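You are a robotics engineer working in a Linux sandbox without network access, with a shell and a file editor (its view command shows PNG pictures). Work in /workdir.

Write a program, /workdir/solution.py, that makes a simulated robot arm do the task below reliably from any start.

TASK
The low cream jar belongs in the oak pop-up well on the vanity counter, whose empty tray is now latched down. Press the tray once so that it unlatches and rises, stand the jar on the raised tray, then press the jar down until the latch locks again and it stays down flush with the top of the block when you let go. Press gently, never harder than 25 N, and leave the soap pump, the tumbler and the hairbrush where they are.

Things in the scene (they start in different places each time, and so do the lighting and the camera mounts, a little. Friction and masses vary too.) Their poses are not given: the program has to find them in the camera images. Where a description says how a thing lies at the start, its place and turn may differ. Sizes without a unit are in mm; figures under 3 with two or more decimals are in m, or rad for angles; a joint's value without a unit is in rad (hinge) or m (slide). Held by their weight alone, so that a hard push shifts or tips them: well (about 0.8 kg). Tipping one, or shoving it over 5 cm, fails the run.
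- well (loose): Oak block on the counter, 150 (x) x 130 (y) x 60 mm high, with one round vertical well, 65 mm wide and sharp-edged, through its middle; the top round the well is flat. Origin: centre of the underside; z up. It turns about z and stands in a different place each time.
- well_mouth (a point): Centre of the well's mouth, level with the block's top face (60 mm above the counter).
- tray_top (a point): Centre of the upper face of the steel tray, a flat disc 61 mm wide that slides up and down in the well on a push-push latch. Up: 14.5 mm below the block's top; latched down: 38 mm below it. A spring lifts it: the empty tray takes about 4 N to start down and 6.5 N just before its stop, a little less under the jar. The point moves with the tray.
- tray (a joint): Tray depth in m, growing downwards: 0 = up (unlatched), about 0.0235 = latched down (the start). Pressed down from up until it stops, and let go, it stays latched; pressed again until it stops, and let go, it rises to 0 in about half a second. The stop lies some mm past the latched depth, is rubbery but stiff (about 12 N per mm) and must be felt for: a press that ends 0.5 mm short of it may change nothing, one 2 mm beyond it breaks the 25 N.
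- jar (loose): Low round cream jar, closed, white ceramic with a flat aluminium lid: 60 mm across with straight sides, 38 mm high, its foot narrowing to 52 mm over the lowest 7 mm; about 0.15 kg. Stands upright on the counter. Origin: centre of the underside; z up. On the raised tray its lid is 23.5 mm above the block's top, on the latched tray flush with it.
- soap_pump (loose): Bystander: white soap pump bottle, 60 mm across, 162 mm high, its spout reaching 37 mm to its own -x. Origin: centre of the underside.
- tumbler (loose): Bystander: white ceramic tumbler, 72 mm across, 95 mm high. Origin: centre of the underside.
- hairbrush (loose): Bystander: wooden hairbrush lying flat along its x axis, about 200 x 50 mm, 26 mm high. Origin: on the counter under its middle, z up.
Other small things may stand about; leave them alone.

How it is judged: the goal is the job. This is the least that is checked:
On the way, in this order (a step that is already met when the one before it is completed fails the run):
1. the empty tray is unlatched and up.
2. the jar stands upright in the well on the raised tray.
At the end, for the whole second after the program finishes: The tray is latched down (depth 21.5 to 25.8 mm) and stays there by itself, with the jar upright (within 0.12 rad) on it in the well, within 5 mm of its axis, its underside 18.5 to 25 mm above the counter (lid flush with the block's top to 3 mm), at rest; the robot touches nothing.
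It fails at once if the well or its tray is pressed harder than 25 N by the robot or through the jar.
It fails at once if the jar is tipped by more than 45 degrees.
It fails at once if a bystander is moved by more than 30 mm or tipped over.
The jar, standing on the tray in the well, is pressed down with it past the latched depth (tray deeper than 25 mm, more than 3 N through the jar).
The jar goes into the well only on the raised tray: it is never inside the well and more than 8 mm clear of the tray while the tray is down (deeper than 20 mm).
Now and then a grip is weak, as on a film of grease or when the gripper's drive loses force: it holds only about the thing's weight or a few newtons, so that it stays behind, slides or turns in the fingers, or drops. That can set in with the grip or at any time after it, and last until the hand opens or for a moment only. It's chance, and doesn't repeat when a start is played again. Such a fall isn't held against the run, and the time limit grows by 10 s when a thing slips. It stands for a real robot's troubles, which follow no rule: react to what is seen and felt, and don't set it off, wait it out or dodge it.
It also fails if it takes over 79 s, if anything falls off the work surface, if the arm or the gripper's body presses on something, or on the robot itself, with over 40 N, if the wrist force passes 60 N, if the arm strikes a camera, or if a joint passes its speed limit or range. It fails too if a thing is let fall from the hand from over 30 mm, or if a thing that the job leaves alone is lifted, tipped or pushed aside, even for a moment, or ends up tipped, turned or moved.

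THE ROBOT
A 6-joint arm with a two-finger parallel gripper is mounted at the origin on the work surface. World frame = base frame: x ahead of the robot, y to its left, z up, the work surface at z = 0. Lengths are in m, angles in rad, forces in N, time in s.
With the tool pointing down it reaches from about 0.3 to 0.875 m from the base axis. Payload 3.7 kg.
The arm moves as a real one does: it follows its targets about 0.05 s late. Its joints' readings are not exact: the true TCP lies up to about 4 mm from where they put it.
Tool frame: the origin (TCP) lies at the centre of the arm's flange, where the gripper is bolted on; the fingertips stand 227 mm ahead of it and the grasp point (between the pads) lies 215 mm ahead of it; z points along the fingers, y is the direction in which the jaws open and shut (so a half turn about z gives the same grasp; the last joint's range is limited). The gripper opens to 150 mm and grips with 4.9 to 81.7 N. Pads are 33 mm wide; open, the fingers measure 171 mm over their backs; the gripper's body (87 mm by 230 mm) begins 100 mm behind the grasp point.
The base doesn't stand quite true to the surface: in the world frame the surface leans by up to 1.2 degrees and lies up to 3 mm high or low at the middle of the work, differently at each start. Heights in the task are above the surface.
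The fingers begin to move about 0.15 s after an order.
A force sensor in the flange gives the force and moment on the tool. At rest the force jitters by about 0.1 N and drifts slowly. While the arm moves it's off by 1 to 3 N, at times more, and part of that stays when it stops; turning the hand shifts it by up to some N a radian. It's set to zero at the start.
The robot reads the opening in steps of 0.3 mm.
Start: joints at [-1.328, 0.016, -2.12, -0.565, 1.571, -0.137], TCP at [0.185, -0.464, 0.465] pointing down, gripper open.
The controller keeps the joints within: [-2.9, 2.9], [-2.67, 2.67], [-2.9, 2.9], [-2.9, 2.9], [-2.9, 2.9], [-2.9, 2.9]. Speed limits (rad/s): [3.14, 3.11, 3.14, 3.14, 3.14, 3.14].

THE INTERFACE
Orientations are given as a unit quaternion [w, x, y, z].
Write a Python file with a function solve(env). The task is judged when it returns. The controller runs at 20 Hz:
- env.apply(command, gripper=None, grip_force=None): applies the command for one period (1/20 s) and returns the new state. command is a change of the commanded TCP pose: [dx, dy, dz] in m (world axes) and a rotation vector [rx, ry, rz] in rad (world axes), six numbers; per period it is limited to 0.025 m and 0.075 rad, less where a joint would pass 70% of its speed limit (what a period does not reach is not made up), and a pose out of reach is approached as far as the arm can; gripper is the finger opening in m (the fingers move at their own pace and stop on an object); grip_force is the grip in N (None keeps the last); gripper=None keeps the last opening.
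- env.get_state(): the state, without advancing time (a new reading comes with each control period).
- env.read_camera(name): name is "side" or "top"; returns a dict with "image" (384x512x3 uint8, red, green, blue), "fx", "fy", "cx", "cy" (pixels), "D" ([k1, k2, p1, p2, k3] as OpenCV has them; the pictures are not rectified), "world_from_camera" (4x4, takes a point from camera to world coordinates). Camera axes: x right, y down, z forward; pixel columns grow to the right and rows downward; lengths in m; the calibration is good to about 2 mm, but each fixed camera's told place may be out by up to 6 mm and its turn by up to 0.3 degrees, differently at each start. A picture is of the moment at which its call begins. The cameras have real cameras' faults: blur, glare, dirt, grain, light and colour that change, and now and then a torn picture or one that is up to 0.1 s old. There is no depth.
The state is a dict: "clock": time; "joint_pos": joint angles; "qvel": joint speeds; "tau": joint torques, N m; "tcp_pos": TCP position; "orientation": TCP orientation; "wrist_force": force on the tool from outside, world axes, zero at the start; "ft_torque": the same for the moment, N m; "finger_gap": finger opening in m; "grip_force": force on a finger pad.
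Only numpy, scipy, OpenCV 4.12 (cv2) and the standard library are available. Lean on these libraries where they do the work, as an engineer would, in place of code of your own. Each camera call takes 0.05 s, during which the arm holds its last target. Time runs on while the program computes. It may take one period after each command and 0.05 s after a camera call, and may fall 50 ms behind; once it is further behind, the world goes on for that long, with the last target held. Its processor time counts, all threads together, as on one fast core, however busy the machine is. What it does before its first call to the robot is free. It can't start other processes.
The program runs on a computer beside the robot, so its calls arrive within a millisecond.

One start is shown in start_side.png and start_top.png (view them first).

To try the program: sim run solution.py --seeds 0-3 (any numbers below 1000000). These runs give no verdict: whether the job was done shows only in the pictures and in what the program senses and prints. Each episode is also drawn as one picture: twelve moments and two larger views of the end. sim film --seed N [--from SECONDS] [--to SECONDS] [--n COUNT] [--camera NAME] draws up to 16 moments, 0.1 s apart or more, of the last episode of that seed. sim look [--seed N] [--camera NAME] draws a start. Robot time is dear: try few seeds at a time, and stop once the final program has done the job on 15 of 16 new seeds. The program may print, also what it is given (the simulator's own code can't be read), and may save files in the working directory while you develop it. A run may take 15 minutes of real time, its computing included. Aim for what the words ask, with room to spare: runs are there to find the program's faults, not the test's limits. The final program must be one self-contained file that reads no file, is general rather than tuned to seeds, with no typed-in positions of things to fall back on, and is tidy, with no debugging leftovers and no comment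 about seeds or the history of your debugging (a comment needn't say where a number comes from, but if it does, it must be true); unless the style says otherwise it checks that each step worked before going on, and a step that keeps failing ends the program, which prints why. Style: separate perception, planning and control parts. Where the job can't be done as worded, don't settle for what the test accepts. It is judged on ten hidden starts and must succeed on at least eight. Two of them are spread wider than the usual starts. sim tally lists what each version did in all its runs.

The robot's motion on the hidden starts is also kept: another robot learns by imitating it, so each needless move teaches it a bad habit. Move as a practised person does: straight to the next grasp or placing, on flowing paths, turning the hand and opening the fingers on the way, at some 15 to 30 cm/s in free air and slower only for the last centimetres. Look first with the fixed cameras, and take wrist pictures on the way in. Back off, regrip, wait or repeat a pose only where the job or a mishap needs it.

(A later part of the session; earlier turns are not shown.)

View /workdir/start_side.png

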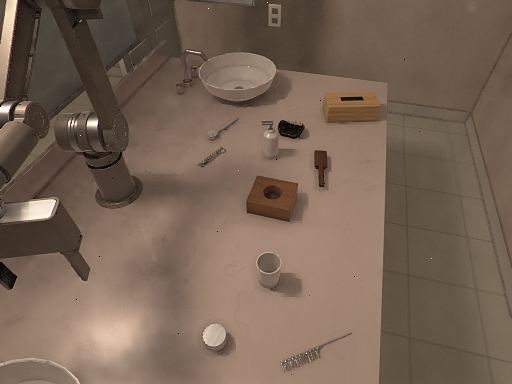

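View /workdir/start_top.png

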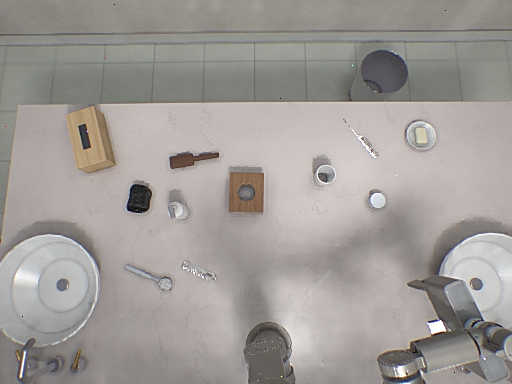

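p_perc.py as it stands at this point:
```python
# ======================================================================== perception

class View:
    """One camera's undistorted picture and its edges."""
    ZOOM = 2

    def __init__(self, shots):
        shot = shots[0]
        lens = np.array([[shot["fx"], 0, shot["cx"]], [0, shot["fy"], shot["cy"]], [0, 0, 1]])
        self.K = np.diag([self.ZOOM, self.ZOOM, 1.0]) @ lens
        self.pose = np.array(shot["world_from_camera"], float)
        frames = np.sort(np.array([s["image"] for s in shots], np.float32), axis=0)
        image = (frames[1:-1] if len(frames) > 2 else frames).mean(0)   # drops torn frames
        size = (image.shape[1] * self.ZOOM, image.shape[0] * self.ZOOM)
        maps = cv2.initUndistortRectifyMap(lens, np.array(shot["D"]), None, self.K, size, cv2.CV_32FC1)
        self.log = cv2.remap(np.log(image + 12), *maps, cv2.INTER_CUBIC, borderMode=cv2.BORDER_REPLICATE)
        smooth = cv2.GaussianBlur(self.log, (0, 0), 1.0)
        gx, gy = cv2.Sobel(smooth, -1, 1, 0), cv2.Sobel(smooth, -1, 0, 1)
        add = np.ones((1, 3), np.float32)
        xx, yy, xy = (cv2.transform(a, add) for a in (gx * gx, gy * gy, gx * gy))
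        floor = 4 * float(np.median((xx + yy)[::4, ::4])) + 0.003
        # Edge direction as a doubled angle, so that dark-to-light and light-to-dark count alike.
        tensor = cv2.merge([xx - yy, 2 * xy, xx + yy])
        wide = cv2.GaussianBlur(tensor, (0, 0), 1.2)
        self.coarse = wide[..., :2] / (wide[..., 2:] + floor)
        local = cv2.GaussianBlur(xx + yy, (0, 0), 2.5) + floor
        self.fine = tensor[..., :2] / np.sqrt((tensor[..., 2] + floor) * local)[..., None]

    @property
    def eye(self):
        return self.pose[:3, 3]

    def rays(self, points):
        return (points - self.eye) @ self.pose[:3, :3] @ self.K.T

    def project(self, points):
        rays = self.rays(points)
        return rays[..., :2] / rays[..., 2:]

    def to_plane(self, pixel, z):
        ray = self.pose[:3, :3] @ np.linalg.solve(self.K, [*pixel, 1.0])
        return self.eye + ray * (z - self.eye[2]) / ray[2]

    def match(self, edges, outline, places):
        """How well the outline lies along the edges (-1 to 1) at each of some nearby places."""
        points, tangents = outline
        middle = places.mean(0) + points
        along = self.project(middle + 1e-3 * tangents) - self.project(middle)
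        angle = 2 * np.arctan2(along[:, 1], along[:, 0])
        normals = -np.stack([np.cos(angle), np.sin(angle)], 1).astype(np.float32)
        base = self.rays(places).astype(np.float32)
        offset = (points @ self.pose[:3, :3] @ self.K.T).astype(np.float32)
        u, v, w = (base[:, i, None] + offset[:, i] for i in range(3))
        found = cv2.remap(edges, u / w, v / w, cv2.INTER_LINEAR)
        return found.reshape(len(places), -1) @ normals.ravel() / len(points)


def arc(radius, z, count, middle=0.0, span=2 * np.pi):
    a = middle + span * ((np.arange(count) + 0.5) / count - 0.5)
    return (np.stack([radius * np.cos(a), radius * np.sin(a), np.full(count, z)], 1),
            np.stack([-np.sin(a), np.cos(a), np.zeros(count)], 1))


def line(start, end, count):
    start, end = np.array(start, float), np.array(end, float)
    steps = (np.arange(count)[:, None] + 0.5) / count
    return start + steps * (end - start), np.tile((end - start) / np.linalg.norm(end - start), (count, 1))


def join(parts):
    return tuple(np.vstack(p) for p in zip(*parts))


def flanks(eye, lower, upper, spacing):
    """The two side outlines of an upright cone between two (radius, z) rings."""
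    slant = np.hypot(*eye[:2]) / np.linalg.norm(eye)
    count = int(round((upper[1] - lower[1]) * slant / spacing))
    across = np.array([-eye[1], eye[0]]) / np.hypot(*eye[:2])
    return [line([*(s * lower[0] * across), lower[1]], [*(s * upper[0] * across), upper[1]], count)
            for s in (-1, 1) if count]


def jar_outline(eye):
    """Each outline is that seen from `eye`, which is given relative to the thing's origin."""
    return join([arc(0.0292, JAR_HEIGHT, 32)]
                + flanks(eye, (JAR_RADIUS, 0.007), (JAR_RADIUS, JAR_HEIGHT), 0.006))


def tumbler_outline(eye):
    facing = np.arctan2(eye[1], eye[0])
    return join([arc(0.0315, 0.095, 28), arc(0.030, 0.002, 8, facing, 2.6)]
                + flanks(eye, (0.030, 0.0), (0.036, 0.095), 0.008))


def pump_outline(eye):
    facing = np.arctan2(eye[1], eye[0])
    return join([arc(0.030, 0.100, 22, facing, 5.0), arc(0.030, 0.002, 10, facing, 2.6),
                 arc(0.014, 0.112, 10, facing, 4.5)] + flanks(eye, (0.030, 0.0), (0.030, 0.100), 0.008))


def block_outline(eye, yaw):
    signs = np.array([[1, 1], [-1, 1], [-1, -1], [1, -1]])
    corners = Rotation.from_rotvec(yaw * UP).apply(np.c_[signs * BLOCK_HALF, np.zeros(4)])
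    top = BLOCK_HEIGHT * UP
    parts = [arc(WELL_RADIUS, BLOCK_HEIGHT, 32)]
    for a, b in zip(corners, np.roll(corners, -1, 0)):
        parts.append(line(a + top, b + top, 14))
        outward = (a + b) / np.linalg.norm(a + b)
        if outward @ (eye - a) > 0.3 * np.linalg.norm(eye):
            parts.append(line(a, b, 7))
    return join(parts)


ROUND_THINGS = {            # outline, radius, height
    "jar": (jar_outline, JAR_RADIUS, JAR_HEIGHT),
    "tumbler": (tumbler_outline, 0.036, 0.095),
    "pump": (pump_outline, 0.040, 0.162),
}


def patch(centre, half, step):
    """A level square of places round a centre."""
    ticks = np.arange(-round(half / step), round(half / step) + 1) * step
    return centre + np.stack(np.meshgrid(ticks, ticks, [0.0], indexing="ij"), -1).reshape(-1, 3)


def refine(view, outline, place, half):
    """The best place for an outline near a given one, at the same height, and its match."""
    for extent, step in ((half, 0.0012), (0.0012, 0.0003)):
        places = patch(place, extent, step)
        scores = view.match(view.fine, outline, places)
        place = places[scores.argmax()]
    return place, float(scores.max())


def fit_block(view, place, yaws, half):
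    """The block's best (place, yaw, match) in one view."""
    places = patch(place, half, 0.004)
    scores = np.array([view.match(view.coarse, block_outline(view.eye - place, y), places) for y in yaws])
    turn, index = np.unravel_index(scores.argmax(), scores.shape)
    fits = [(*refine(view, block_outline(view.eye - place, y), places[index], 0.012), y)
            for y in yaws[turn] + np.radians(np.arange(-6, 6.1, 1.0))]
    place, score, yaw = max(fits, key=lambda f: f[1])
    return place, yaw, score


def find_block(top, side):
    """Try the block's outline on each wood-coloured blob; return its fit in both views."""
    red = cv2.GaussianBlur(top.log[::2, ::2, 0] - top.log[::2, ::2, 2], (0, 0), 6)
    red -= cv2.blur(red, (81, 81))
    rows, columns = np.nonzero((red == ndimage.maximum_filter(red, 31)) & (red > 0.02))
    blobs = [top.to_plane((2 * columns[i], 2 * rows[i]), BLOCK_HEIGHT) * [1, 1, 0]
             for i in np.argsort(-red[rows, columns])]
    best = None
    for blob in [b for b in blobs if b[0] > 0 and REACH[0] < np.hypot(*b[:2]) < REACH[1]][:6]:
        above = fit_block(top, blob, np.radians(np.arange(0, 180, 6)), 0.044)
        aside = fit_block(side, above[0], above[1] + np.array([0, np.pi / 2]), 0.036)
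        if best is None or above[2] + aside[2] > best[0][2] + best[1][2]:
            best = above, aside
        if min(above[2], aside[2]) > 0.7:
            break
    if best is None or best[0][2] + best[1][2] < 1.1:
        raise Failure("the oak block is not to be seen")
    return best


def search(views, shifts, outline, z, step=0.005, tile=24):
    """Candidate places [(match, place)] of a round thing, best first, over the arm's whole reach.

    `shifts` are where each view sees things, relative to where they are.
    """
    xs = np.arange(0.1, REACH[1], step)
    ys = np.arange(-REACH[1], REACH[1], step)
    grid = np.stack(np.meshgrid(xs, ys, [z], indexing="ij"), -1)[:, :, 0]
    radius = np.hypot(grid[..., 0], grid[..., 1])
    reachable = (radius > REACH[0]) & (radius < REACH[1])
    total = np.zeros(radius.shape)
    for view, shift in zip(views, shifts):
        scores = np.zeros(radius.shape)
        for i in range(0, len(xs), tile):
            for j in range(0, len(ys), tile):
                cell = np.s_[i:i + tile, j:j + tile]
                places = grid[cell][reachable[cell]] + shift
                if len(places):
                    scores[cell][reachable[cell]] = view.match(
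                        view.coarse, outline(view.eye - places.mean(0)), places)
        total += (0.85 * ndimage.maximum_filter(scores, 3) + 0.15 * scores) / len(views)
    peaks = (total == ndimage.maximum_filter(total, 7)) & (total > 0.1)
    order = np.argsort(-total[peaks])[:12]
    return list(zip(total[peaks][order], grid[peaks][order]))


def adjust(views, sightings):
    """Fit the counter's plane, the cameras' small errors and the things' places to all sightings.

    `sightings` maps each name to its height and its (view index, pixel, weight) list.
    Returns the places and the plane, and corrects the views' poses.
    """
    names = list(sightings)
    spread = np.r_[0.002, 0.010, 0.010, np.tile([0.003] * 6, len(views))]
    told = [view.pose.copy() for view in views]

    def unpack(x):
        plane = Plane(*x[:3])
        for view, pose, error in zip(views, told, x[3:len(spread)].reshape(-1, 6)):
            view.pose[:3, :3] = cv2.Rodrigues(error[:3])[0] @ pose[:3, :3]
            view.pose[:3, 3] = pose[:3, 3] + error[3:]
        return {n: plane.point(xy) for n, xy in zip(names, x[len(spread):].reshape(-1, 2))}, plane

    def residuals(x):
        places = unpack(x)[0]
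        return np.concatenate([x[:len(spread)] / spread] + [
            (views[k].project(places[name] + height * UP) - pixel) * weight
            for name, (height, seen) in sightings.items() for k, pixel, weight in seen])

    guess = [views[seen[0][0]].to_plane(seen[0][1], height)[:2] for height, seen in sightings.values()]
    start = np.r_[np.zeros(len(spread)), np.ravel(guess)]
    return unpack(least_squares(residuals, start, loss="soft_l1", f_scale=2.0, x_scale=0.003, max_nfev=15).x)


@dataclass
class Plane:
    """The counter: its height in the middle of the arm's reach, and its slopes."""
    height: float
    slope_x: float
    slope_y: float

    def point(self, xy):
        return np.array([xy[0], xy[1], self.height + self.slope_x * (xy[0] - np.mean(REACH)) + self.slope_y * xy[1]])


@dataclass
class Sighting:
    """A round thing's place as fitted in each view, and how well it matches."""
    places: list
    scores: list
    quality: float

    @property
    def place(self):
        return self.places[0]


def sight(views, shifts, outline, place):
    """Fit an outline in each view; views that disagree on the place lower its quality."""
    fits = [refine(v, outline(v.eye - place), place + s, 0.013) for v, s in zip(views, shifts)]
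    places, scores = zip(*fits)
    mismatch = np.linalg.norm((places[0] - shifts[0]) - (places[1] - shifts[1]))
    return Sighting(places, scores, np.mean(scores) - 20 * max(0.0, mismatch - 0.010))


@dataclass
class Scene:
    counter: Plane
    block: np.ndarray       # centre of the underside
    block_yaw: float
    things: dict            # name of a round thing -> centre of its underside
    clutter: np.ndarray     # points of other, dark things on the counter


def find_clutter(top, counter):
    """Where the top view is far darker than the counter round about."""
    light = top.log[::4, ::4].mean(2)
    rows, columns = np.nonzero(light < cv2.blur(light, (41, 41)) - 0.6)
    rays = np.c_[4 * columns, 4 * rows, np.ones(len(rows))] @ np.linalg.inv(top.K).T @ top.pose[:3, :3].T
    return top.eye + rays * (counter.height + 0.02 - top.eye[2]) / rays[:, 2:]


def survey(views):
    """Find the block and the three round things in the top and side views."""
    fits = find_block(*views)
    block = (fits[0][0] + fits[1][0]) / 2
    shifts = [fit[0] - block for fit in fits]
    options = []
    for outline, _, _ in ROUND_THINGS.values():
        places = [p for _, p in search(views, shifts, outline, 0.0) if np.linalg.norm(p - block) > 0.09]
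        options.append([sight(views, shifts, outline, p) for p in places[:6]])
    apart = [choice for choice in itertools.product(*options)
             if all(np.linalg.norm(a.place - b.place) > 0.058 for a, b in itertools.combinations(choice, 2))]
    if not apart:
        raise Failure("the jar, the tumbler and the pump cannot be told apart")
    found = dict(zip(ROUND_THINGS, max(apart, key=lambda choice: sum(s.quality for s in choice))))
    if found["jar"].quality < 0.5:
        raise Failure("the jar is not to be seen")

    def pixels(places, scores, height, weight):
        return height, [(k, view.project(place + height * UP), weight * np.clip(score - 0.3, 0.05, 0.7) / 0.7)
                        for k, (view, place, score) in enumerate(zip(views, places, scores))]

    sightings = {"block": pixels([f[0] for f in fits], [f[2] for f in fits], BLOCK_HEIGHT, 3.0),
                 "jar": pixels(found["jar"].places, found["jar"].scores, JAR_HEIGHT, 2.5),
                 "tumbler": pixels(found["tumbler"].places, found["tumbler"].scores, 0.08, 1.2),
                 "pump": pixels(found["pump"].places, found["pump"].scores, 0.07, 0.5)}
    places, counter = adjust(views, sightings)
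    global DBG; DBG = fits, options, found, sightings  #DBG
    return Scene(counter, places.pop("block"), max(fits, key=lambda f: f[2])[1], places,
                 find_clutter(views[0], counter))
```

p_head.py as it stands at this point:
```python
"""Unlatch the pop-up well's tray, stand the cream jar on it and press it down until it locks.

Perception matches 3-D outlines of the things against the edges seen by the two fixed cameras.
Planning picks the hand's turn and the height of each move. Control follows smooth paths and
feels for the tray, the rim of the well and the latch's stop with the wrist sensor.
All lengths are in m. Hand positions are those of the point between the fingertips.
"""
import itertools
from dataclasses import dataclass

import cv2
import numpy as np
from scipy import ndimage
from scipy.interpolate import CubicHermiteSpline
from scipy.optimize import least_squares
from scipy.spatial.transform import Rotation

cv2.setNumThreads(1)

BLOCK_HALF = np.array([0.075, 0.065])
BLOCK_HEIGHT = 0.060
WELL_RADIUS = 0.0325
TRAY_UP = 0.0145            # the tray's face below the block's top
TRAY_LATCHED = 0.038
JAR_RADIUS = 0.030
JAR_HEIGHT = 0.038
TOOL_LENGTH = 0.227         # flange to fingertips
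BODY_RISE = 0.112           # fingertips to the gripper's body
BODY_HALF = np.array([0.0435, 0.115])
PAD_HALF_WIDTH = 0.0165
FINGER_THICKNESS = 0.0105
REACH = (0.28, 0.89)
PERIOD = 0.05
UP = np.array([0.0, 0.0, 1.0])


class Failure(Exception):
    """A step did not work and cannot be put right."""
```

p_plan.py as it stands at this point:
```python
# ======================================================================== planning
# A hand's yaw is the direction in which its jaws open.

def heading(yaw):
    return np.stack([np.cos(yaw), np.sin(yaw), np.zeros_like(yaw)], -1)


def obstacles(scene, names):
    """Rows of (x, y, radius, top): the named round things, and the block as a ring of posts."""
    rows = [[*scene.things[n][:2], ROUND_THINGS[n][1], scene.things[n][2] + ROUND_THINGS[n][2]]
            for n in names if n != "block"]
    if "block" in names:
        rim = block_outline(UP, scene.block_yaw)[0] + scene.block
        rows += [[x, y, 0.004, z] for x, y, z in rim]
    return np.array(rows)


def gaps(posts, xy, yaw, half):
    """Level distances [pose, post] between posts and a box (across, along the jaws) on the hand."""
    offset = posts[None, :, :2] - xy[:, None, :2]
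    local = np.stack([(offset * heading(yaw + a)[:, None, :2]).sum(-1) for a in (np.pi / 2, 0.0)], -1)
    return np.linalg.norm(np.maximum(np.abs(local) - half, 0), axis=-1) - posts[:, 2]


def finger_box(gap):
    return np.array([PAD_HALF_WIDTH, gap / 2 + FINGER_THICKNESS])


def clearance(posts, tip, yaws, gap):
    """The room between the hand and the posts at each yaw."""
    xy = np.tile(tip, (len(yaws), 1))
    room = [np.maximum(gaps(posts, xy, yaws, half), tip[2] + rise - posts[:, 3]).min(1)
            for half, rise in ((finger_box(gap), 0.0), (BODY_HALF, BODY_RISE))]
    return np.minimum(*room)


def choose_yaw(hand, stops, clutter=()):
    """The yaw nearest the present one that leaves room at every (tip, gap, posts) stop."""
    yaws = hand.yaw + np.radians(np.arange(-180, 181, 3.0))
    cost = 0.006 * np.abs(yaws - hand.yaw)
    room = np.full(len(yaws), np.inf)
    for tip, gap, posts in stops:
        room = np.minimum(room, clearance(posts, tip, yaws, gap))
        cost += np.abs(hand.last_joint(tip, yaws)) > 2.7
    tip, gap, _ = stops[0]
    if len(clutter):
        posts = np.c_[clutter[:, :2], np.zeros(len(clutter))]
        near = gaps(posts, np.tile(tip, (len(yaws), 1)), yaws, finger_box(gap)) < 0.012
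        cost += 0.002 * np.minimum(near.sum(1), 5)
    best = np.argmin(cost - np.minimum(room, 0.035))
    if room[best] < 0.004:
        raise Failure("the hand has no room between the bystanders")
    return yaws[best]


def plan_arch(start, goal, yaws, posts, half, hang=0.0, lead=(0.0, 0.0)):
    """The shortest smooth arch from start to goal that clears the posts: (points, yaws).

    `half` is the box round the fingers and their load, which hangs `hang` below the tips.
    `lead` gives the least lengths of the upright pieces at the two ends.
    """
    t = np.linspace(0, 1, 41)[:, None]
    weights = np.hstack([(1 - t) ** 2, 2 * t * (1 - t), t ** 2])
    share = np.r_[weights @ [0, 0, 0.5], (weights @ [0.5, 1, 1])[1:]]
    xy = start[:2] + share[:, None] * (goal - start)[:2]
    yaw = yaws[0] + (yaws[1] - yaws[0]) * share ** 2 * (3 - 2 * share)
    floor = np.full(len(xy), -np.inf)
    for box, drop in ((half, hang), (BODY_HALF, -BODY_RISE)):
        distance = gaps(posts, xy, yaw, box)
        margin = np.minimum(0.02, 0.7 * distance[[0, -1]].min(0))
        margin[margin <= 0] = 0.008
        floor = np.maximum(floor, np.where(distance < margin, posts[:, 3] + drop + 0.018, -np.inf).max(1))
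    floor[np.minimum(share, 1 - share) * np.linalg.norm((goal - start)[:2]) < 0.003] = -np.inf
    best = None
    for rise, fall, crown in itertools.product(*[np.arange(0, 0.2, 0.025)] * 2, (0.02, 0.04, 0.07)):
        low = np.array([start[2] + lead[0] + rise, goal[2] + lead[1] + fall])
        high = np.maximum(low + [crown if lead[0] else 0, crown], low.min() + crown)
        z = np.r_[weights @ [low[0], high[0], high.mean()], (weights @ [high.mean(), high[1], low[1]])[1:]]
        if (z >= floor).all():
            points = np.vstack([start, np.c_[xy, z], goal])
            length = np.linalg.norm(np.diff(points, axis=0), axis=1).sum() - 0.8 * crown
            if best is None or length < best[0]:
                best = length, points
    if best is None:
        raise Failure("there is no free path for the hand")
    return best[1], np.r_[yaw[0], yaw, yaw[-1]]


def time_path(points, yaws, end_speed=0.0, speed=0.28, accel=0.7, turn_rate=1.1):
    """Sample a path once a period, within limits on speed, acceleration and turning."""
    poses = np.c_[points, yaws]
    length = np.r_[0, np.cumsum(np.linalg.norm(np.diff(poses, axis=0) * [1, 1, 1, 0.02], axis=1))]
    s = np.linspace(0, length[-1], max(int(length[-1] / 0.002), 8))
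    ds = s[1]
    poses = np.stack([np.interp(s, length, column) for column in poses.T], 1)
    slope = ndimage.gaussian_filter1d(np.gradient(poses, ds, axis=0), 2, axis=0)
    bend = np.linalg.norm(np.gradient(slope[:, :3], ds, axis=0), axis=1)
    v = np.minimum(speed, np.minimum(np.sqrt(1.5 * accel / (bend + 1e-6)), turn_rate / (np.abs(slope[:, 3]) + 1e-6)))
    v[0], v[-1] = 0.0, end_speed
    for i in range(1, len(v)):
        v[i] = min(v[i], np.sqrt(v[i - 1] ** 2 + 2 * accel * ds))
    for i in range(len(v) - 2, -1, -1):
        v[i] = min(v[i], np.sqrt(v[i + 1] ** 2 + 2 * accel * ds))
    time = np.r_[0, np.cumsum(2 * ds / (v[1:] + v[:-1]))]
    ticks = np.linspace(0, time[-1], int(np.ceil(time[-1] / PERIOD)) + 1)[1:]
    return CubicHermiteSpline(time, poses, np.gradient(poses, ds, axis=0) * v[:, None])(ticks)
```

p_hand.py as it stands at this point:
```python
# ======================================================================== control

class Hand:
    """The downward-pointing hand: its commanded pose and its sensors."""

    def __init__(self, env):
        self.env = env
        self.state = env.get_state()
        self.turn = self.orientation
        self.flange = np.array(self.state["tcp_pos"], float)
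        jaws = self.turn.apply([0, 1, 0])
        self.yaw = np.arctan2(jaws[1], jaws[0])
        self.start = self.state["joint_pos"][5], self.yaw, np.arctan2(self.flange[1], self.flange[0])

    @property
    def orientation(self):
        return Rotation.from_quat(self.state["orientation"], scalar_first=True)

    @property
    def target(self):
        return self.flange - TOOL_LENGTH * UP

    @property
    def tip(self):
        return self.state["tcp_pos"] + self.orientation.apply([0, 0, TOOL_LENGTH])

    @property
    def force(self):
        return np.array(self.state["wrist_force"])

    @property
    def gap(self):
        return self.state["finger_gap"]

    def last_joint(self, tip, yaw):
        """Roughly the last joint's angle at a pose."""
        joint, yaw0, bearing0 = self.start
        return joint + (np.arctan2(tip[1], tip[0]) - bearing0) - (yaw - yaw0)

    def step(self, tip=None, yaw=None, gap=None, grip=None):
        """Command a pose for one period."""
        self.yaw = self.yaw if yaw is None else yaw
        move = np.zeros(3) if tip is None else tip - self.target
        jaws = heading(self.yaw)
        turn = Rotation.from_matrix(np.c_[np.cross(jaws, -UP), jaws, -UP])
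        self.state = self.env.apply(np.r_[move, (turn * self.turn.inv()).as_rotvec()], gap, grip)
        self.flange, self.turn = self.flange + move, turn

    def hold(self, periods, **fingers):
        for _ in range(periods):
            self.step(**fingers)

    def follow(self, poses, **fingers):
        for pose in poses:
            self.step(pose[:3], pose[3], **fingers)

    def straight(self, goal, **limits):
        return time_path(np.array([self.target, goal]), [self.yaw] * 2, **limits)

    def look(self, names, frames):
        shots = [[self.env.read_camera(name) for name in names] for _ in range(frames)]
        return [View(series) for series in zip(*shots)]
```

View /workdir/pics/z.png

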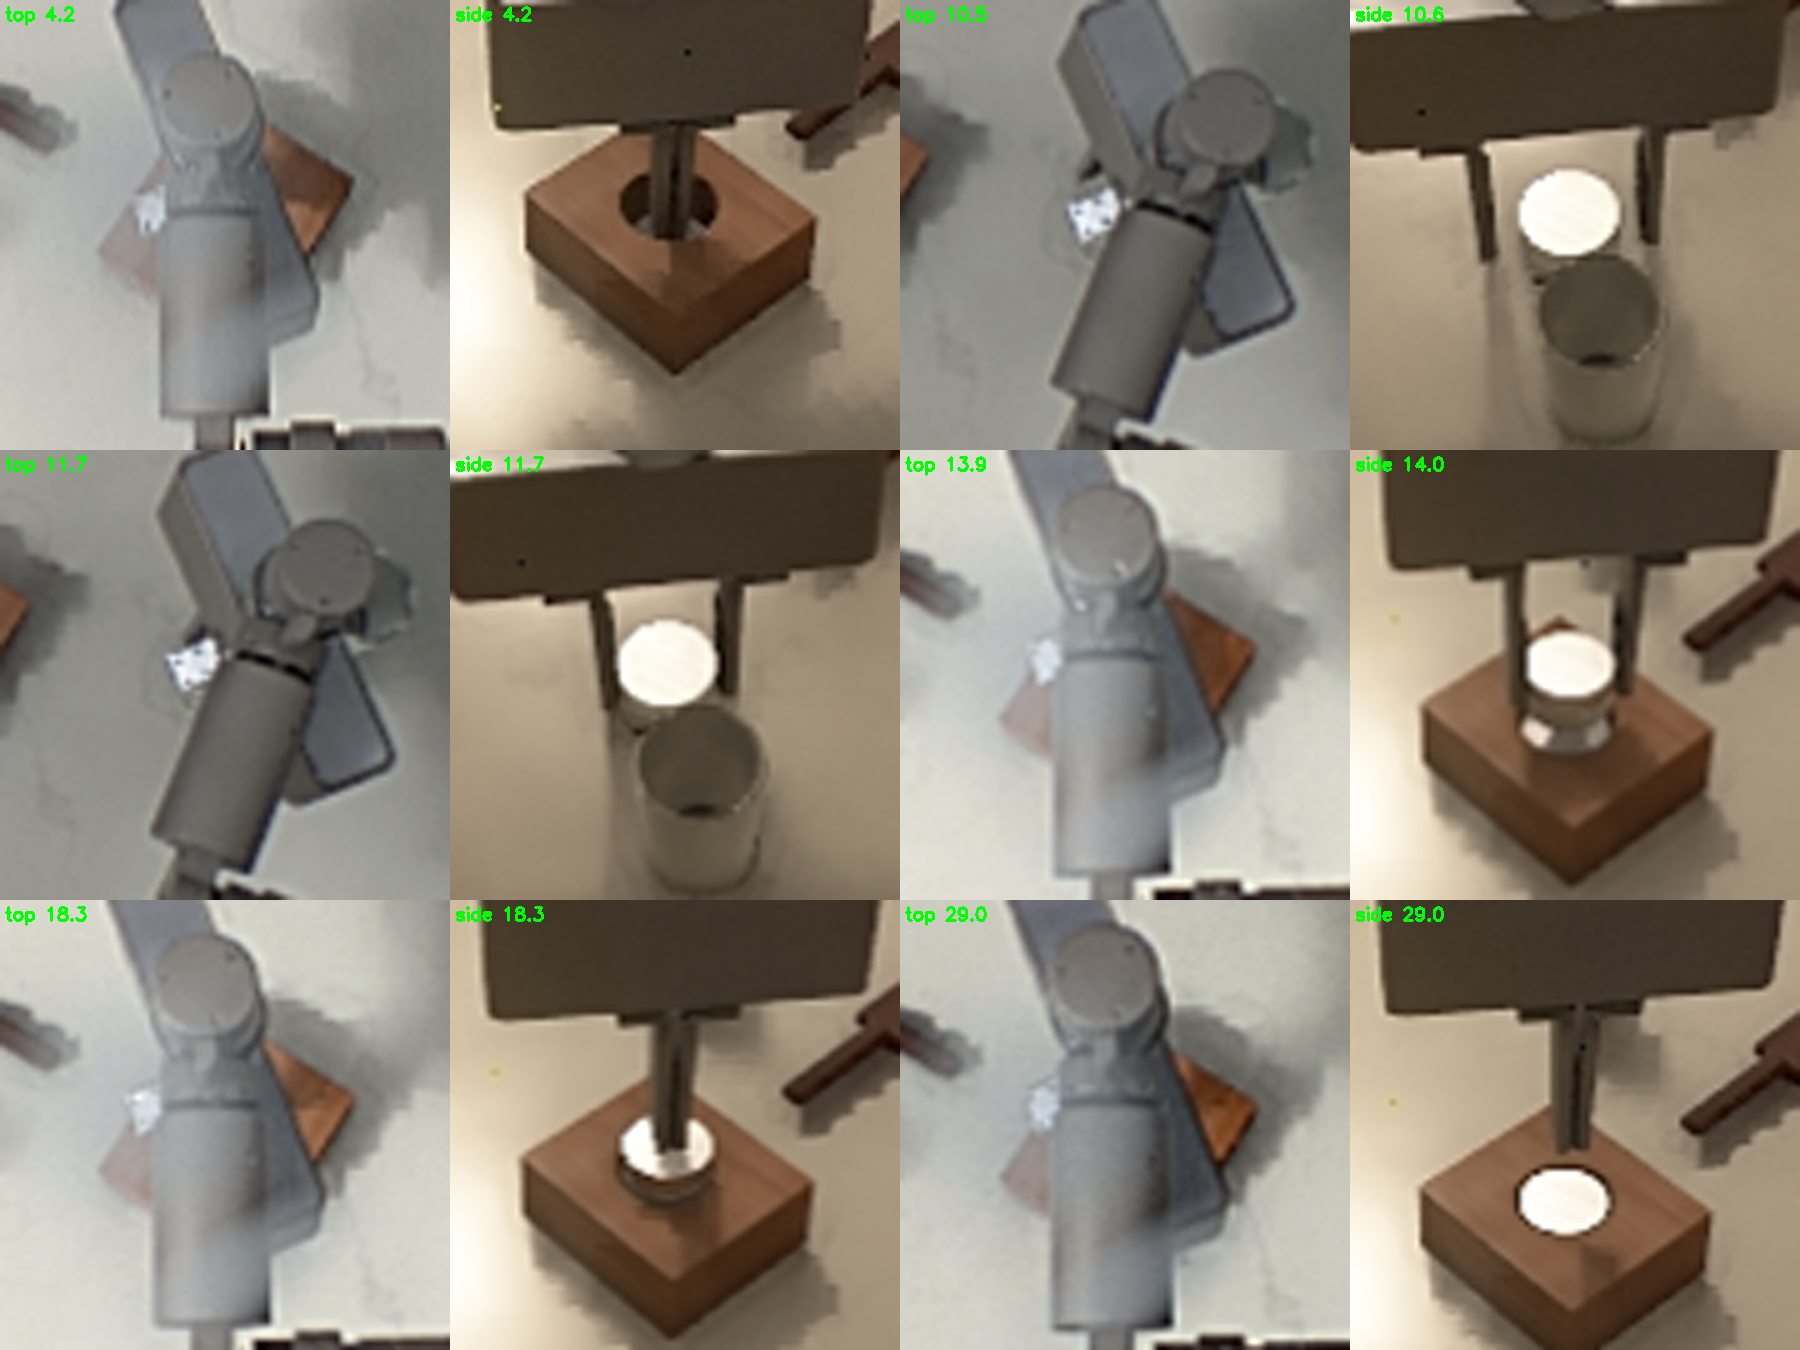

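```bash
cd /workdir; python3 - <<'E'
s=open('p_perc.py').read()
s=s.replace("def __init__(self, shots):","def __init__(self, shots, pose=None):")
s=s.replace('np.array(shot["world_from_camera"], float)','np.array(shot["world_from_camera"] if pose is None else pose, float)')
s=s.replace('''    clutter: np.ndarray     # points of other, dark things on the counter
''','''    clutter: np.ndarray     # points of other, dark things on the counter
    cameras: dict           # name -> corrected pose

    @property
    def mouth(self):
        return self.block + BLOCK_HEIGHT * UP

    def from_block(self, place):
        """How far a place lies outside the block's footprint (negative inside)."""
        local = Rotation.from_rotvec(-self.block_yaw * UP).apply(place - self.block)[:2]
        return (np.abs(local) - BLOCK_HALF).max()
''')
s=s.replace("find_clutter(views[0], counter))","find_clutter(views[0], counter), {name: view.pose for name, view in zip(CAMERAS, views)})")
s+='''def track_block(side, scene):
    """Update the block's place from the side view, in case it was nudged."""
    place, yaw, score = fit_block(side, scene.block, np.array([scene.block_yaw]), 0.0)
    if score > 0.6:
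        scene.block, scene.block_yaw = place, yaw


def find_held_jar(side, expected, jaws):
    """Where the jar in the hand is, given the side view and where it should be.

    One view leaves the depth open, so the error is shared out by what is likely: closing the
    jaws moves the jar along them, and a large error means that it has slid down.
    """
    seen, score = refine(side, jar_outline(side.eye - expected), expected, 0.022)
    if score < 0.6:
        return expected
    ray = seen + JAR_HEIGHT * UP - side.eye
    axes = np.c_[jaws, np.cross(UP, jaws), UP]
    effect = np.c_[np.eye(2), -ray[:2] / ray[2]] @ axes
    error = (seen - expected)[:2]
    for spread in ([0.0035, 0.0018, 0.002], [0.0035, 0.0025, 0.010]):
        prior = np.diag(np.square(spread))
        weighted = np.linalg.solve(effect @ prior @ effect.T + 0.0007 ** 2 * np.eye(2), error)
        if error @ weighted < 7:
            break
    return expected + axes @ prior @ effect.T @ weighted


def clear_of_bystanders(scene, place):
    return all(np.linalg.norm((place - scene.things[n])[:2]) > 0.058 for n in BYSTANDERS)


def find_jar_near(side, scene, xy):
    """The jar's place on the counter near a point, from the side view alone, or None."""
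    centre = scene.counter.point(xy)
    place, score = refine(side, jar_outline(side.eye - centre), centre, 0.06)
    return place if score > 0.75 and clear_of_bystanders(scene, place) else None


def find_jar_anywhere(views, scene):
    """The place of the upright jar on the counter, on the block or in the well."""
    shifts = [np.zeros(3)] * len(views)
    found = []
    for level in (0.0, BLOCK_HEIGHT - TRAY_UP, BLOCK_HEIGHT):
        for _, place in search(views, shifts, jar_outline, scene.block[2] + level):
            sighting = sight(views, shifts, jar_outline, place)
            lids = [view.project(p + JAR_HEIGHT * UP) for view, p in zip(views, sighting.places)]
            cameras = [view.K @ np.linalg.inv(view.pose)[:3] for view in views]
            lid = cv2.triangulatePoints(*cameras, *lids)[:, 0]
            place = lid[:3] / lid[3] - JAR_HEIGHT * UP
            height = place[2] - scene.counter.point(place)[2]
            if scene.from_block(place) < 0.005:
                fits = BLOCK_HEIGHT - TRAY_UP - 0.007 < height < BLOCK_HEIGHT + 0.008
            else:
                fits = abs(height) < 0.010
            if fits and clear_of_bystanders(scene, place):
                found.append((sighting.quality, place))
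    quality, place = max(found, key=lambda f: f[0], default=(0.0, None))
    if quality < 0.65:
        raise Failure("the jar was lost and is not to be seen standing upright")
    return place


'''
open('p_perc.py','w').write(s)

h=open('p_head.py').read()
h=h.replace('UP = np.array','CAMERAS = ("top", "side")\nBYSTANDERS = ("tumbler", "pump")\nUP = np.array')
open('p_head.py','w').write(h)

p=open('p_plan.py').read()
p=p.replace('''def choose_yaw(hand, stops, clutter=()):
    """The yaw nearest the present one that leaves room at every (tip, gap, posts) stop."""
    yaws = hand.yaw + np.radians(np.arange(-180, 181, 3.0))
    cost = 0.006 * np.abs(yaws - hand.yaw)''','''def choose_yaw(preferred, stops, last_joint, clutter=()):
    """The yaw nearest the preferred one that leaves room at every (tip, gap, posts) stop."""
    yaws = preferred + np.radians(np.arange(-180, 181, 3.0))
    cost = 0.006 * np.abs(yaws - preferred)''').replace("hand.last_joint(tip","last_joint(tip")
p=p.replace("(0.02, 0.04, 0.07)","(0.025, 0.045, 0.07)").replace(" - 0.8 * crown"," - 0.3 * crown")
p=p.replace("def time_path(points, yaws, end_speed=0.0, speed=0.28, accel=0.7, turn_rate=1.1):","def time_path(points, yaws, start_speed=0.0, end_speed=0.0, speed=0.28, accel=0.7, turn_rate=1.1):")
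p=p.replace("    v[0], v[-1] = 0.0, end_speed\n","    v = np.minimum(v, 0.03 + 4.0 * (s[-1] - s))     # the last centimetres are slower\n    v[0], v[-1] = start_speed, end_speed\n")
open('p_plan.py','w').write(p)
E
cat > p_hand.py <<'E'
# ======================================================================== control

FEEL_SPEED = 0.025
CREEP_SPEED = 0.010
STOP_FORCE = 12.5           # twice the spring's force, half the limit
GRIP_FORCE = 35.0
GRASP_HEIGHT = 0.021        # fingertips above the jar's underside
OPEN_GAP = 0.086
RELEASE_GAP = 0.074


class Hand:
    """The downward-pointing hand: its commanded pose, its sensors and its simple moves."""

    def __init__(self, env):
        self.env = env
        self.state = env.get_state()
        self.turn = self.orientation
        self.target = self.state["tcp_pos"] - TOOL_LENGTH * UP
        self.speed = 0.0
        jaws = self.turn.apply([0, 1, 0])
        self.yaw = np.arctan2(jaws[1], jaws[0])
        self.start = self.state["joint_pos"][5], self.yaw, np.arctan2(self.target[1], self.target[0])
        self.recent = deque([self.force], maxlen=9)

    @property
    def orientation(self):
        return Rotation.from_quat(self.state["orientation"], scalar_first=True)

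    @property
    def tip(self):
        return self.state["tcp_pos"] + self.orientation.apply([0, 0, TOOL_LENGTH])

    @property
    def force(self):
        return np.array(self.state["wrist_force"])

    @property
    def wrench(self):
        return np.r_[self.state["wrist_force"], self.state["ft_torque"]]

    @property
    def gap(self):
        return self.state["finger_gap"]

    @property
    def holding(self):
        return abs(self.gap - 2 * JAR_RADIUS) < 0.007

    def last_joint(self, tip, yaw):
        """Roughly the last joint's angle at a pose."""
        joint, yaw0, bearing0 = self.start
        return joint + (np.arctan2(tip[1], tip[0]) - bearing0) - (yaw - yaw0)

    def step(self, move=(0.0, 0.0, 0.0), yaw=None, gap=None):
        """Move the commanded pose for one period."""
        self.yaw = self.yaw if yaw is None else yaw
        jaws = heading(self.yaw)
        turn = Rotation.from_matrix(np.c_[np.cross(jaws, -UP), jaws, -UP])
        self.recent.append(self.force)
        self.state = self.env.apply(np.r_[move, (turn * self.turn.inv()).as_rotvec()], gap, GRIP_FORCE)
        self.target, self.turn = self.target + move, turn
        self.speed = np.linalg.norm(move) / PERIOD

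    def wait(self, done, timeout, gap=None):
        for _ in range(round(timeout / PERIOD)):
            self.step(gap=gap)
            if done():
                return True
        return False

    def follow(self, path, end_speed=0.0, gap=lambda: None, while_true=lambda: True):
        """Run along a (points, yaws) path. Returns False if the condition ended it early."""
        zero = self.force
        for pose in time_path(*path, min(self.speed, FEEL_SPEED), end_speed):
            move = pose[:3] - self.target
            self.step(move, pose[3], gap())
            if np.linalg.norm(self.force - zero) > 15:
                self.step(-2 * move)
                raise Failure("the hand ran into something")
            if not while_true():
                for share in (0.6, 0.3, 0.0):
                    self.step(share * move)
                return False
        return True

    def rise_to(self, z, **options):
        if z > self.target[2] + 0.001:
            self.follow((np.array([self.target, [*self.target[:2], z]]), [self.yaw] * 2), **options)

    def look(self, names, frames, poses=None):
        shots = [[self.env.read_camera(name) for name in names] for _ in range(frames)]
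        return [View(series, poses[name] if poses else None) for name, series in zip(names, zip(*shots))]

    def touching(self, zero):
        """Whether the shut fingertips bear on something. The pads' reading does not drift."""
        return self.state["grip_force"] > 0.4 or self.force[2] - zero > 3.0

    def feel_down(self, lowest):
        """Lower the shut fingers until they touch: (height or None, the wrist's unloaded reading)."""
        while True:
            self.step(-FEEL_SPEED * PERIOD * UP)
            zero = np.median(self.recent, axis=0)[2]
            if self.touching(zero):
                return self.tip[2] + FEEL_SPEED * PERIOD / 2, zero
            if self.tip[2] < lowest:
                return None, zero

    def press(self, zero, force, creep_below, lowest):
        """Press down until the force is reached, and return the height. Resistance slows the press."""
        while self.force[2] - zero < force:
            if self.tip[2] < lowest:
                raise Failure("the tray's stop was not felt")
            free = self.tip[2] > creep_below and self.force[2] - zero < 9
            self.step(-(FEEL_SPEED if free else CREEP_SPEED) * PERIOD * UP)
        self.step()
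        return self.tip[2]

    def ease_off(self, zero, height):
        """Rise slowly to a height, and tell whether what was pressed comes up with the fingers."""
        felt = []
        while self.tip[2] < height:
            self.step(FEEL_SPEED * PERIOD * UP)
            felt.append(self.touching(zero))
        return sum(felt[-3:]) >= 2


class Job:
    """The task's steps, each checked before the next."""

    def __init__(self, env):
        self.hand = Hand(env)
        self.scene = survey(self.hand.look(CAMERAS, 4))
        self.lift = 0.0         # the arm's heights less the cameras', found by touch
        self.stop = None        # fingertip height with the empty tray on its stop

    @property
    def mouth(self):
        return self.scene.mouth + self.lift * UP

    def run(self):
        self.unlatch()
        for _ in range(4):
            if self.jar_in_well() or (self.pick() and self.carry() and self.insert()):
                if self.latch():
                    return
            self.find_jar_again()
        raise Failure("the jar could not be got into the well")

    def look_from_side(self, frames):
        return self.hand.look(["side"], frames, self.scene.cameras)[0]

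    def jar_in_well(self):
        offset = self.scene.things["jar"] - self.scene.mouth
        return np.hypot(*offset[:2]) < 0.005 and abs(offset[2] + TRAY_UP) < 0.005

    def grasp_pose(self):
        """Where and how to grip the jar; the hand keeps this yaw until the jar is latched."""
        tip = self.scene.things["jar"] + (GRASP_HEIGHT + self.lift) * UP
        on_block = self.scene.from_block(tip) < 0.005
        stops = [(tip, OPEN_GAP, obstacles(self.scene, BYSTANDERS + (() if on_block else ("block",)))),
                 (self.mouth - 0.008 * UP, RELEASE_GAP, obstacles(self.scene, BYSTANDERS))]
        return tip, choose_yaw(self.hand.yaw, stops, self.hand.last_joint, () if on_block else self.scene.clutter)

    def unlatch(self):
        """Press the empty tray to its stop with the shut fingers, and feel it come up."""
        hand, posts = self.hand, obstacles(self.scene, BYSTANDERS)
        tray = self.mouth - TRAY_LATCHED * UP
        yaw = choose_yaw(self.grasp_pose()[1], [(tray - 0.008 * UP, 0.0, posts)], hand.last_joint)
        path = plan_arch(hand.target, tray + 0.012 * UP, (hand.yaw, yaw), posts, finger_box(OPEN_GAP), lead=(0, 0.05))
        hand.follow(path, FEEL_SPEED, gap=lambda: 0.0)
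        latched, zero = hand.feel_down(tray[2] - 0.018)
        if latched is None:
            raise Failure("the tray was not felt in the well")
        self.lift = latched - tray[2]
        for attempt in range(3):
            self.stop = hand.press(zero, STOP_FORCE + 1.5 * attempt, latched - 0.001, latched - 0.016)
            if hand.ease_off(zero, latched + 0.006):
                return
            touch, zero = hand.feel_down(latched - 0.004)
            if touch is not None and touch > latched + 0.003:
                return
        raise Failure("the tray does not come up")

    def pick(self):
        """Go to the jar, opening on the way, and grip it."""
        hand = self.hand
        tip, yaw = self.grasp_pose()
        in_well = self.mouth[2] - hand.target[2] if self.scene.from_block(hand.target) < 0 else 0.0
        path = plan_arch(hand.target, tip, (hand.yaw, yaw), obstacles(self.scene, BYSTANDERS + ("block", "jar")),
                         finger_box(OPEN_GAP), lead=(max(in_well, 0.0), 0.025))
        fingers_free = lambda: hand.target[2] > self.mouth[2] or self.scene.from_block(hand.target) > 0
        hand.follow(path, gap=lambda: OPEN_GAP if fingers_free() else None)
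        hand.wait(lambda: hand.gap < 0.05 or (hand.holding and hand.state["grip_force"] > 2), 1.0, gap=0.04)
        hand.step()
        return hand.holding

    def carry(self):
        """Take the jar to just above the well. False if it leaves the fingers on the way."""
        hand = self.hand
        hover = self.mouth + (GRASP_HEIGHT + 0.010) * UP
        path = plan_arch(hand.target, hover, (hand.yaw, hand.yaw), obstacles(self.scene, BYSTANDERS + ("block",)),
                         np.array([JAR_RADIUS, JAR_RADIUS + FINGER_THICKNESS]), GRASP_HEIGHT, lead=(0.01, 0.002))
        return hand.follow(path, while_true=lambda: hand.holding)

    def insert(self):
        """Line the jar up with the well by sight, lower it onto the tray by feel, and let go."""
        hand = self.hand
        hand.step()
        side = self.look_from_side(2)
        track_block(side, self.scene)
        tip = hand.tip
        jar = find_held_jar(side, tip - (GRASP_HEIGHT + self.lift) * UP, heading(hand.yaw))
        aim = (tip + self.scene.mouth - jar)[:2]
        hang = tip[2] - self.lift - jar[2]
        print('DBG held',(jar-(tip - (GRASP_HEIGHT + self.lift) * UP))*1e3,'aim',(aim-hand.target[:2])*1e3,'lift',self.lift,hand.state['clock'])  #DBG
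        hand.step()
        zero = hand.wrench
        knocks = 0
        while hand.holding:
            push = hand.wrench - zero
            depth = self.mouth[2] - (hand.tip[2] - hang)
            if (push[2] > 2.5 and depth > TRAY_UP - 0.003) or hand.tip[2] < self.mouth[2] + 0.002:
                break
            if push[2] > 8:
                knocks += 1
                if knocks > 4:
                    break
                aim = hand.target[:2] + 0.003 * self.away_from_rim(zero, hang)
                print('DBG knock',depth,push,(aim-hand.target[:2])*1e3)  #DBG
                hand.rise_to(hand.tip[2] + 0.002)
                continue
            sideways = np.hypot(*push[:2])
            if sideways > 2:
                aim = hand.target[:2] + push[:2] / sideways * min(0.0002 * (sideways - 1), 0.0008)
            remaining = aim - hand.target[:2]
            move = remaining * min(1.0, 0.0015 / (np.hypot(*remaining) + 1e-9))
            careful = push[2] > 4 or (np.hypot(*remaining) > 0.002 and depth > -0.005)
            hand.step([*move, -(CREEP_SPEED if careful else FEEL_SPEED) * PERIOD])
        print('DBG placed depth',self.mouth[2] - (hand.tip[2] - hang),(hand.tip-self.mouth)*1e3,hand.wrench-zero,hand.gap,hand.state['clock'])  #DBG
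        hand.wait(lambda: hand.gap > RELEASE_GAP - 0.007, 1.0, gap=RELEASE_GAP)
        return knocks <= 4

    def away_from_rim(self, zero, hang):
        """The level direction away from where the jar's foot bears on the block."""
        samples = []
        for _ in range(4):
            self.hand.step()
            samples.append(self.hand.wrench - zero)
        fx, fy, fz, mx, my, _ = np.mean(samples, axis=0)
        arm = TOOL_LENGTH + hang
        contact = np.array([-my - arm * fx, mx - arm * fy]) / max(fz, 1.0)
        return -contact / np.linalg.norm(contact)

    def latch(self):
        """Press the jar down until the latch holds. False if no jar is felt standing on the tray."""
        hand = self.hand
        lid = self.mouth[2] - TRAY_UP + JAR_HEIGHT
        stop = self.stop + JAR_HEIGHT
        if np.hypot(*(hand.target - self.mouth)[:2]) > 0.015:
            posts = obstacles(self.scene, BYSTANDERS + ("block", "jar"))
            hand.follow(plan_arch(hand.target, np.r_[self.mouth[:2], lid + 0.008], (hand.yaw, hand.yaw), posts,
                                  finger_box(OPEN_GAP)), gap=lambda: 0.0)
        hand.rise_to(lid + 0.007, gap=lambda: 0.0 if hand.target[2] > lid - 0.002 else None)
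        if not hand.wait(lambda: hand.gap < 0.025, 0.8, gap=0.0):
            return False
        for attempt in range(3):
            touch, zero = hand.feel_down(lid - 0.006)
            print('DBG lid',touch,lid,hand.state['clock'])  #DBG
            if touch is None:
                return False
            reached = hand.press(zero, STOP_FORCE + 1.5 * attempt, stop + 0.002, stop - 0.004)
            print('DBG stop',reached,stop,self.mouth[2],hand.force[2]-zero)  #DBG
            if reached > stop + 0.004:
                return False
            if hand.ease_off(zero, self.mouth[2] + 0.006):
                hand.rise_to(lid + 0.004)
                continue
            hand.rise_to(lid + 0.025)
            if jar_is_flush(self.look_from_side(2), self.scene):
                return True
        raise Failure("the tray does not stay latched")

    def find_jar_again(self):
        """After a slip: look for the jar under the hand, or else swing aside and use both cameras."""
        hand, scene = self.hand, self.scene
        hand.wait(lambda: hand.gap > OPEN_GAP - 0.004, 0.8, gap=None if self.fingers_sunk() else OPEN_GAP)
        place = None
        if scene.from_block(hand.target) > 0.07:
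            place = find_jar_near(self.look_from_side(3), scene, hand.target[:2])
        if place is None:
            swing = -0.75 if np.arctan2(hand.target[1], hand.target[0]) < 0.1 else 0.75
            goal = Rotation.from_rotvec(swing * UP).apply(hand.target) * [1, 1, 0] + 0.23 * UP
            posts = obstacles(scene, BYSTANDERS + ("block",))
            hand.follow(plan_arch(hand.target, goal, (hand.yaw, hand.yaw + swing), posts, finger_box(OPEN_GAP),
                                  lead=(max(0.15 - hand.target[2], 0.0), 0.0)))
            views = hand.look(CAMERAS, 4, scene.cameras)
            track_block(views[1], scene)
            place = find_jar_anywhere(views, scene)
        print('DBG refound',place,scene.things['jar'],hand.state['clock'])  #DBG
        scene.things["jar"] = place

    def fingers_sunk(self):
        return self.scene.from_block(self.hand.target) < 0 and self.hand.tip[2] < self.mouth[2]


def solve(env):
    try:
        Job(env).run()
        print("done: the jar is latched down in the well")
    except Failure as failure:
        print("stopped:", failure)
E
cat >> p_perc.py <<'E'
def jar_is_flush(side, scene):
    """False if the side view shows the lid standing proud of the block."""
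    flush, raised = (refine(side, jar_outline(side.eye - place), place, 0.004)[1]
                     for place in (scene.mouth - depth * UP for depth in (TRAY_LATCHED, TRAY_UP)))
    print('DBG flush',flush,raised)  #DBG
    return raised < max(flush, 0.7)


E
sed -i 's/^from dataclasses/from collections import deque\nfrom dataclasses/' p_head.py
cat > build.sh <<'E'
cat p_head.py p_perc.py p_plan.py p_hand.py p_dev.py > dev.py
cat p_head.py p_perc.py p_plan.py p_hand.py | grep -v '#DBG' > solution.py
E
sh build.sh; sim run dev.py --seeds 1-4
```

```text
seed 1: ran (17.04 s, 0.74 s of it while the program computed)
  peaks (forces smoothed over 0.04 s; joint_speed as a share of its limit): {'wrist_N': 16.78, 'joint_speed': 0.29}
  printed:
    DBG held [-2.7999 -1.4851 -0.4938] aim [0.9999 0.5851] lift 0.004256269488224156 10.4083
    DBG placed depth 0.01537653404435689 [2.9904 1.3489 6.1173] [-0.6561 -0.2877  2.8328 -0.0514  0.2481 -0.0203] 0.058865 11.7333
    DBG lid 0.08686641847813516 0.08696705393884283 13.1333
    DBG stop 0.05674962847091913 0.05688506033599993 0.06346705393884283 17.072703402970948
    DBG flush 1.280672550201416 0.14385458827018738
    done: the jar is latched down in the well
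    data/run_c3081.pkl end 15.7417
seed 2: ran (15.99 s, 0.69 s of it while the program computed)
  peaks (forces smoothed over 0.04 s; joint_speed as a share of its limit): {'wrist_N': 17.77, 'joint_speed': 0.39}
  printed:
    DBG held [ 3.1217  0.4694 -0.8564] aim [-4.6217 -0.4694] lift 0.00028608351431552714 9.35
    DBG placed depth 0.014505297809099559 [-2.9809 -0.7901  7.3511] [-0.3019  0.0546  2.842   0.0202  0.1806  0.0063] 0.05917 10.6333
    DBG lid 0.08287671324503555 0.08301304242343681 11.9833
    DBG stop 0.052498914764229715 0.05251845224329956 0.05951304242343681 18.3568799850702
    DBG flush 1.243910551071167 0.1629187911748886
    done: the jar is latched down in the well
    data/run_cce1a.pkl end 14.6917
seed 3: ran (16.37 s, 0.72 s of it while the program computed)
  peaks (forces smoothed over 0.04 s; joint_speed as a share of its limit): {'wrist_N': 16.84, 'joint_speed': 0.38}
  printed:
    DBG held [-0.6666 -2.4044 -2.7587] aim [-0.2334  1.8044] lift -0.0017667712128112828 9.75
    DBG placed depth 0.014711956034120947 [0.8685 1.8488 9.0467] [-0.613  -0.0637  3.3356  0.045   0.1707 -0.01  ] 0.058865 10.9833
    DBG lid 0.08046021369484595 0.08011909537794727 12.3333
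    DBG stop 0.05011847496409921 0.050183122083572 0.05661909537794727 17.30223082490959
    DBG flush 1.0591944456100464 0.011373678222298622
    done: the jar is latched down in the well
    data/run_ee983.pkl end 15.075
seed 4: ran (16.98 s, 0.63 s of it while the program computed)
  peaks (forces smoothed over 0.04 s; joint_speed as a share of its limit): {'wrist_N': 15.49, 'joint_speed': 0.25}
  printed:
    DBG held [-6.9071 -2.64    0.0355] aim [5.4071 1.74  ] lift 0.0047701934843768015 10.5667
    DBG placed depth 0.011867535285670777 [7.2893 1.8252 9.097 ] [ 0.7887 -1.2267  3.9257 -0.3371  0.2242  0.0078] 0.05917 11.725
    DBG lid 0.08891783280122185 0.08857519493139215 13.075
    DBG stop 0.05892207230389085 0.05916096281808322 0.06507519493139216 16.230088407778656
    DBG flush 1.2132246494293213 0.17583325505256653
    done: the jar is latched down in the well
    data/run_ab4a2.pkl end 15.6833
seed 1 drawn, picture: /workdir/pics/film_17_1.png
seed 2 drawn, picture: /workdir/pics/film_17_2.png
seed 3 drawn, picture: /workdir/pics/film_17_3.png
seed 4 drawn, picture: /workdir/pics/film_17_4.png
4 run
```

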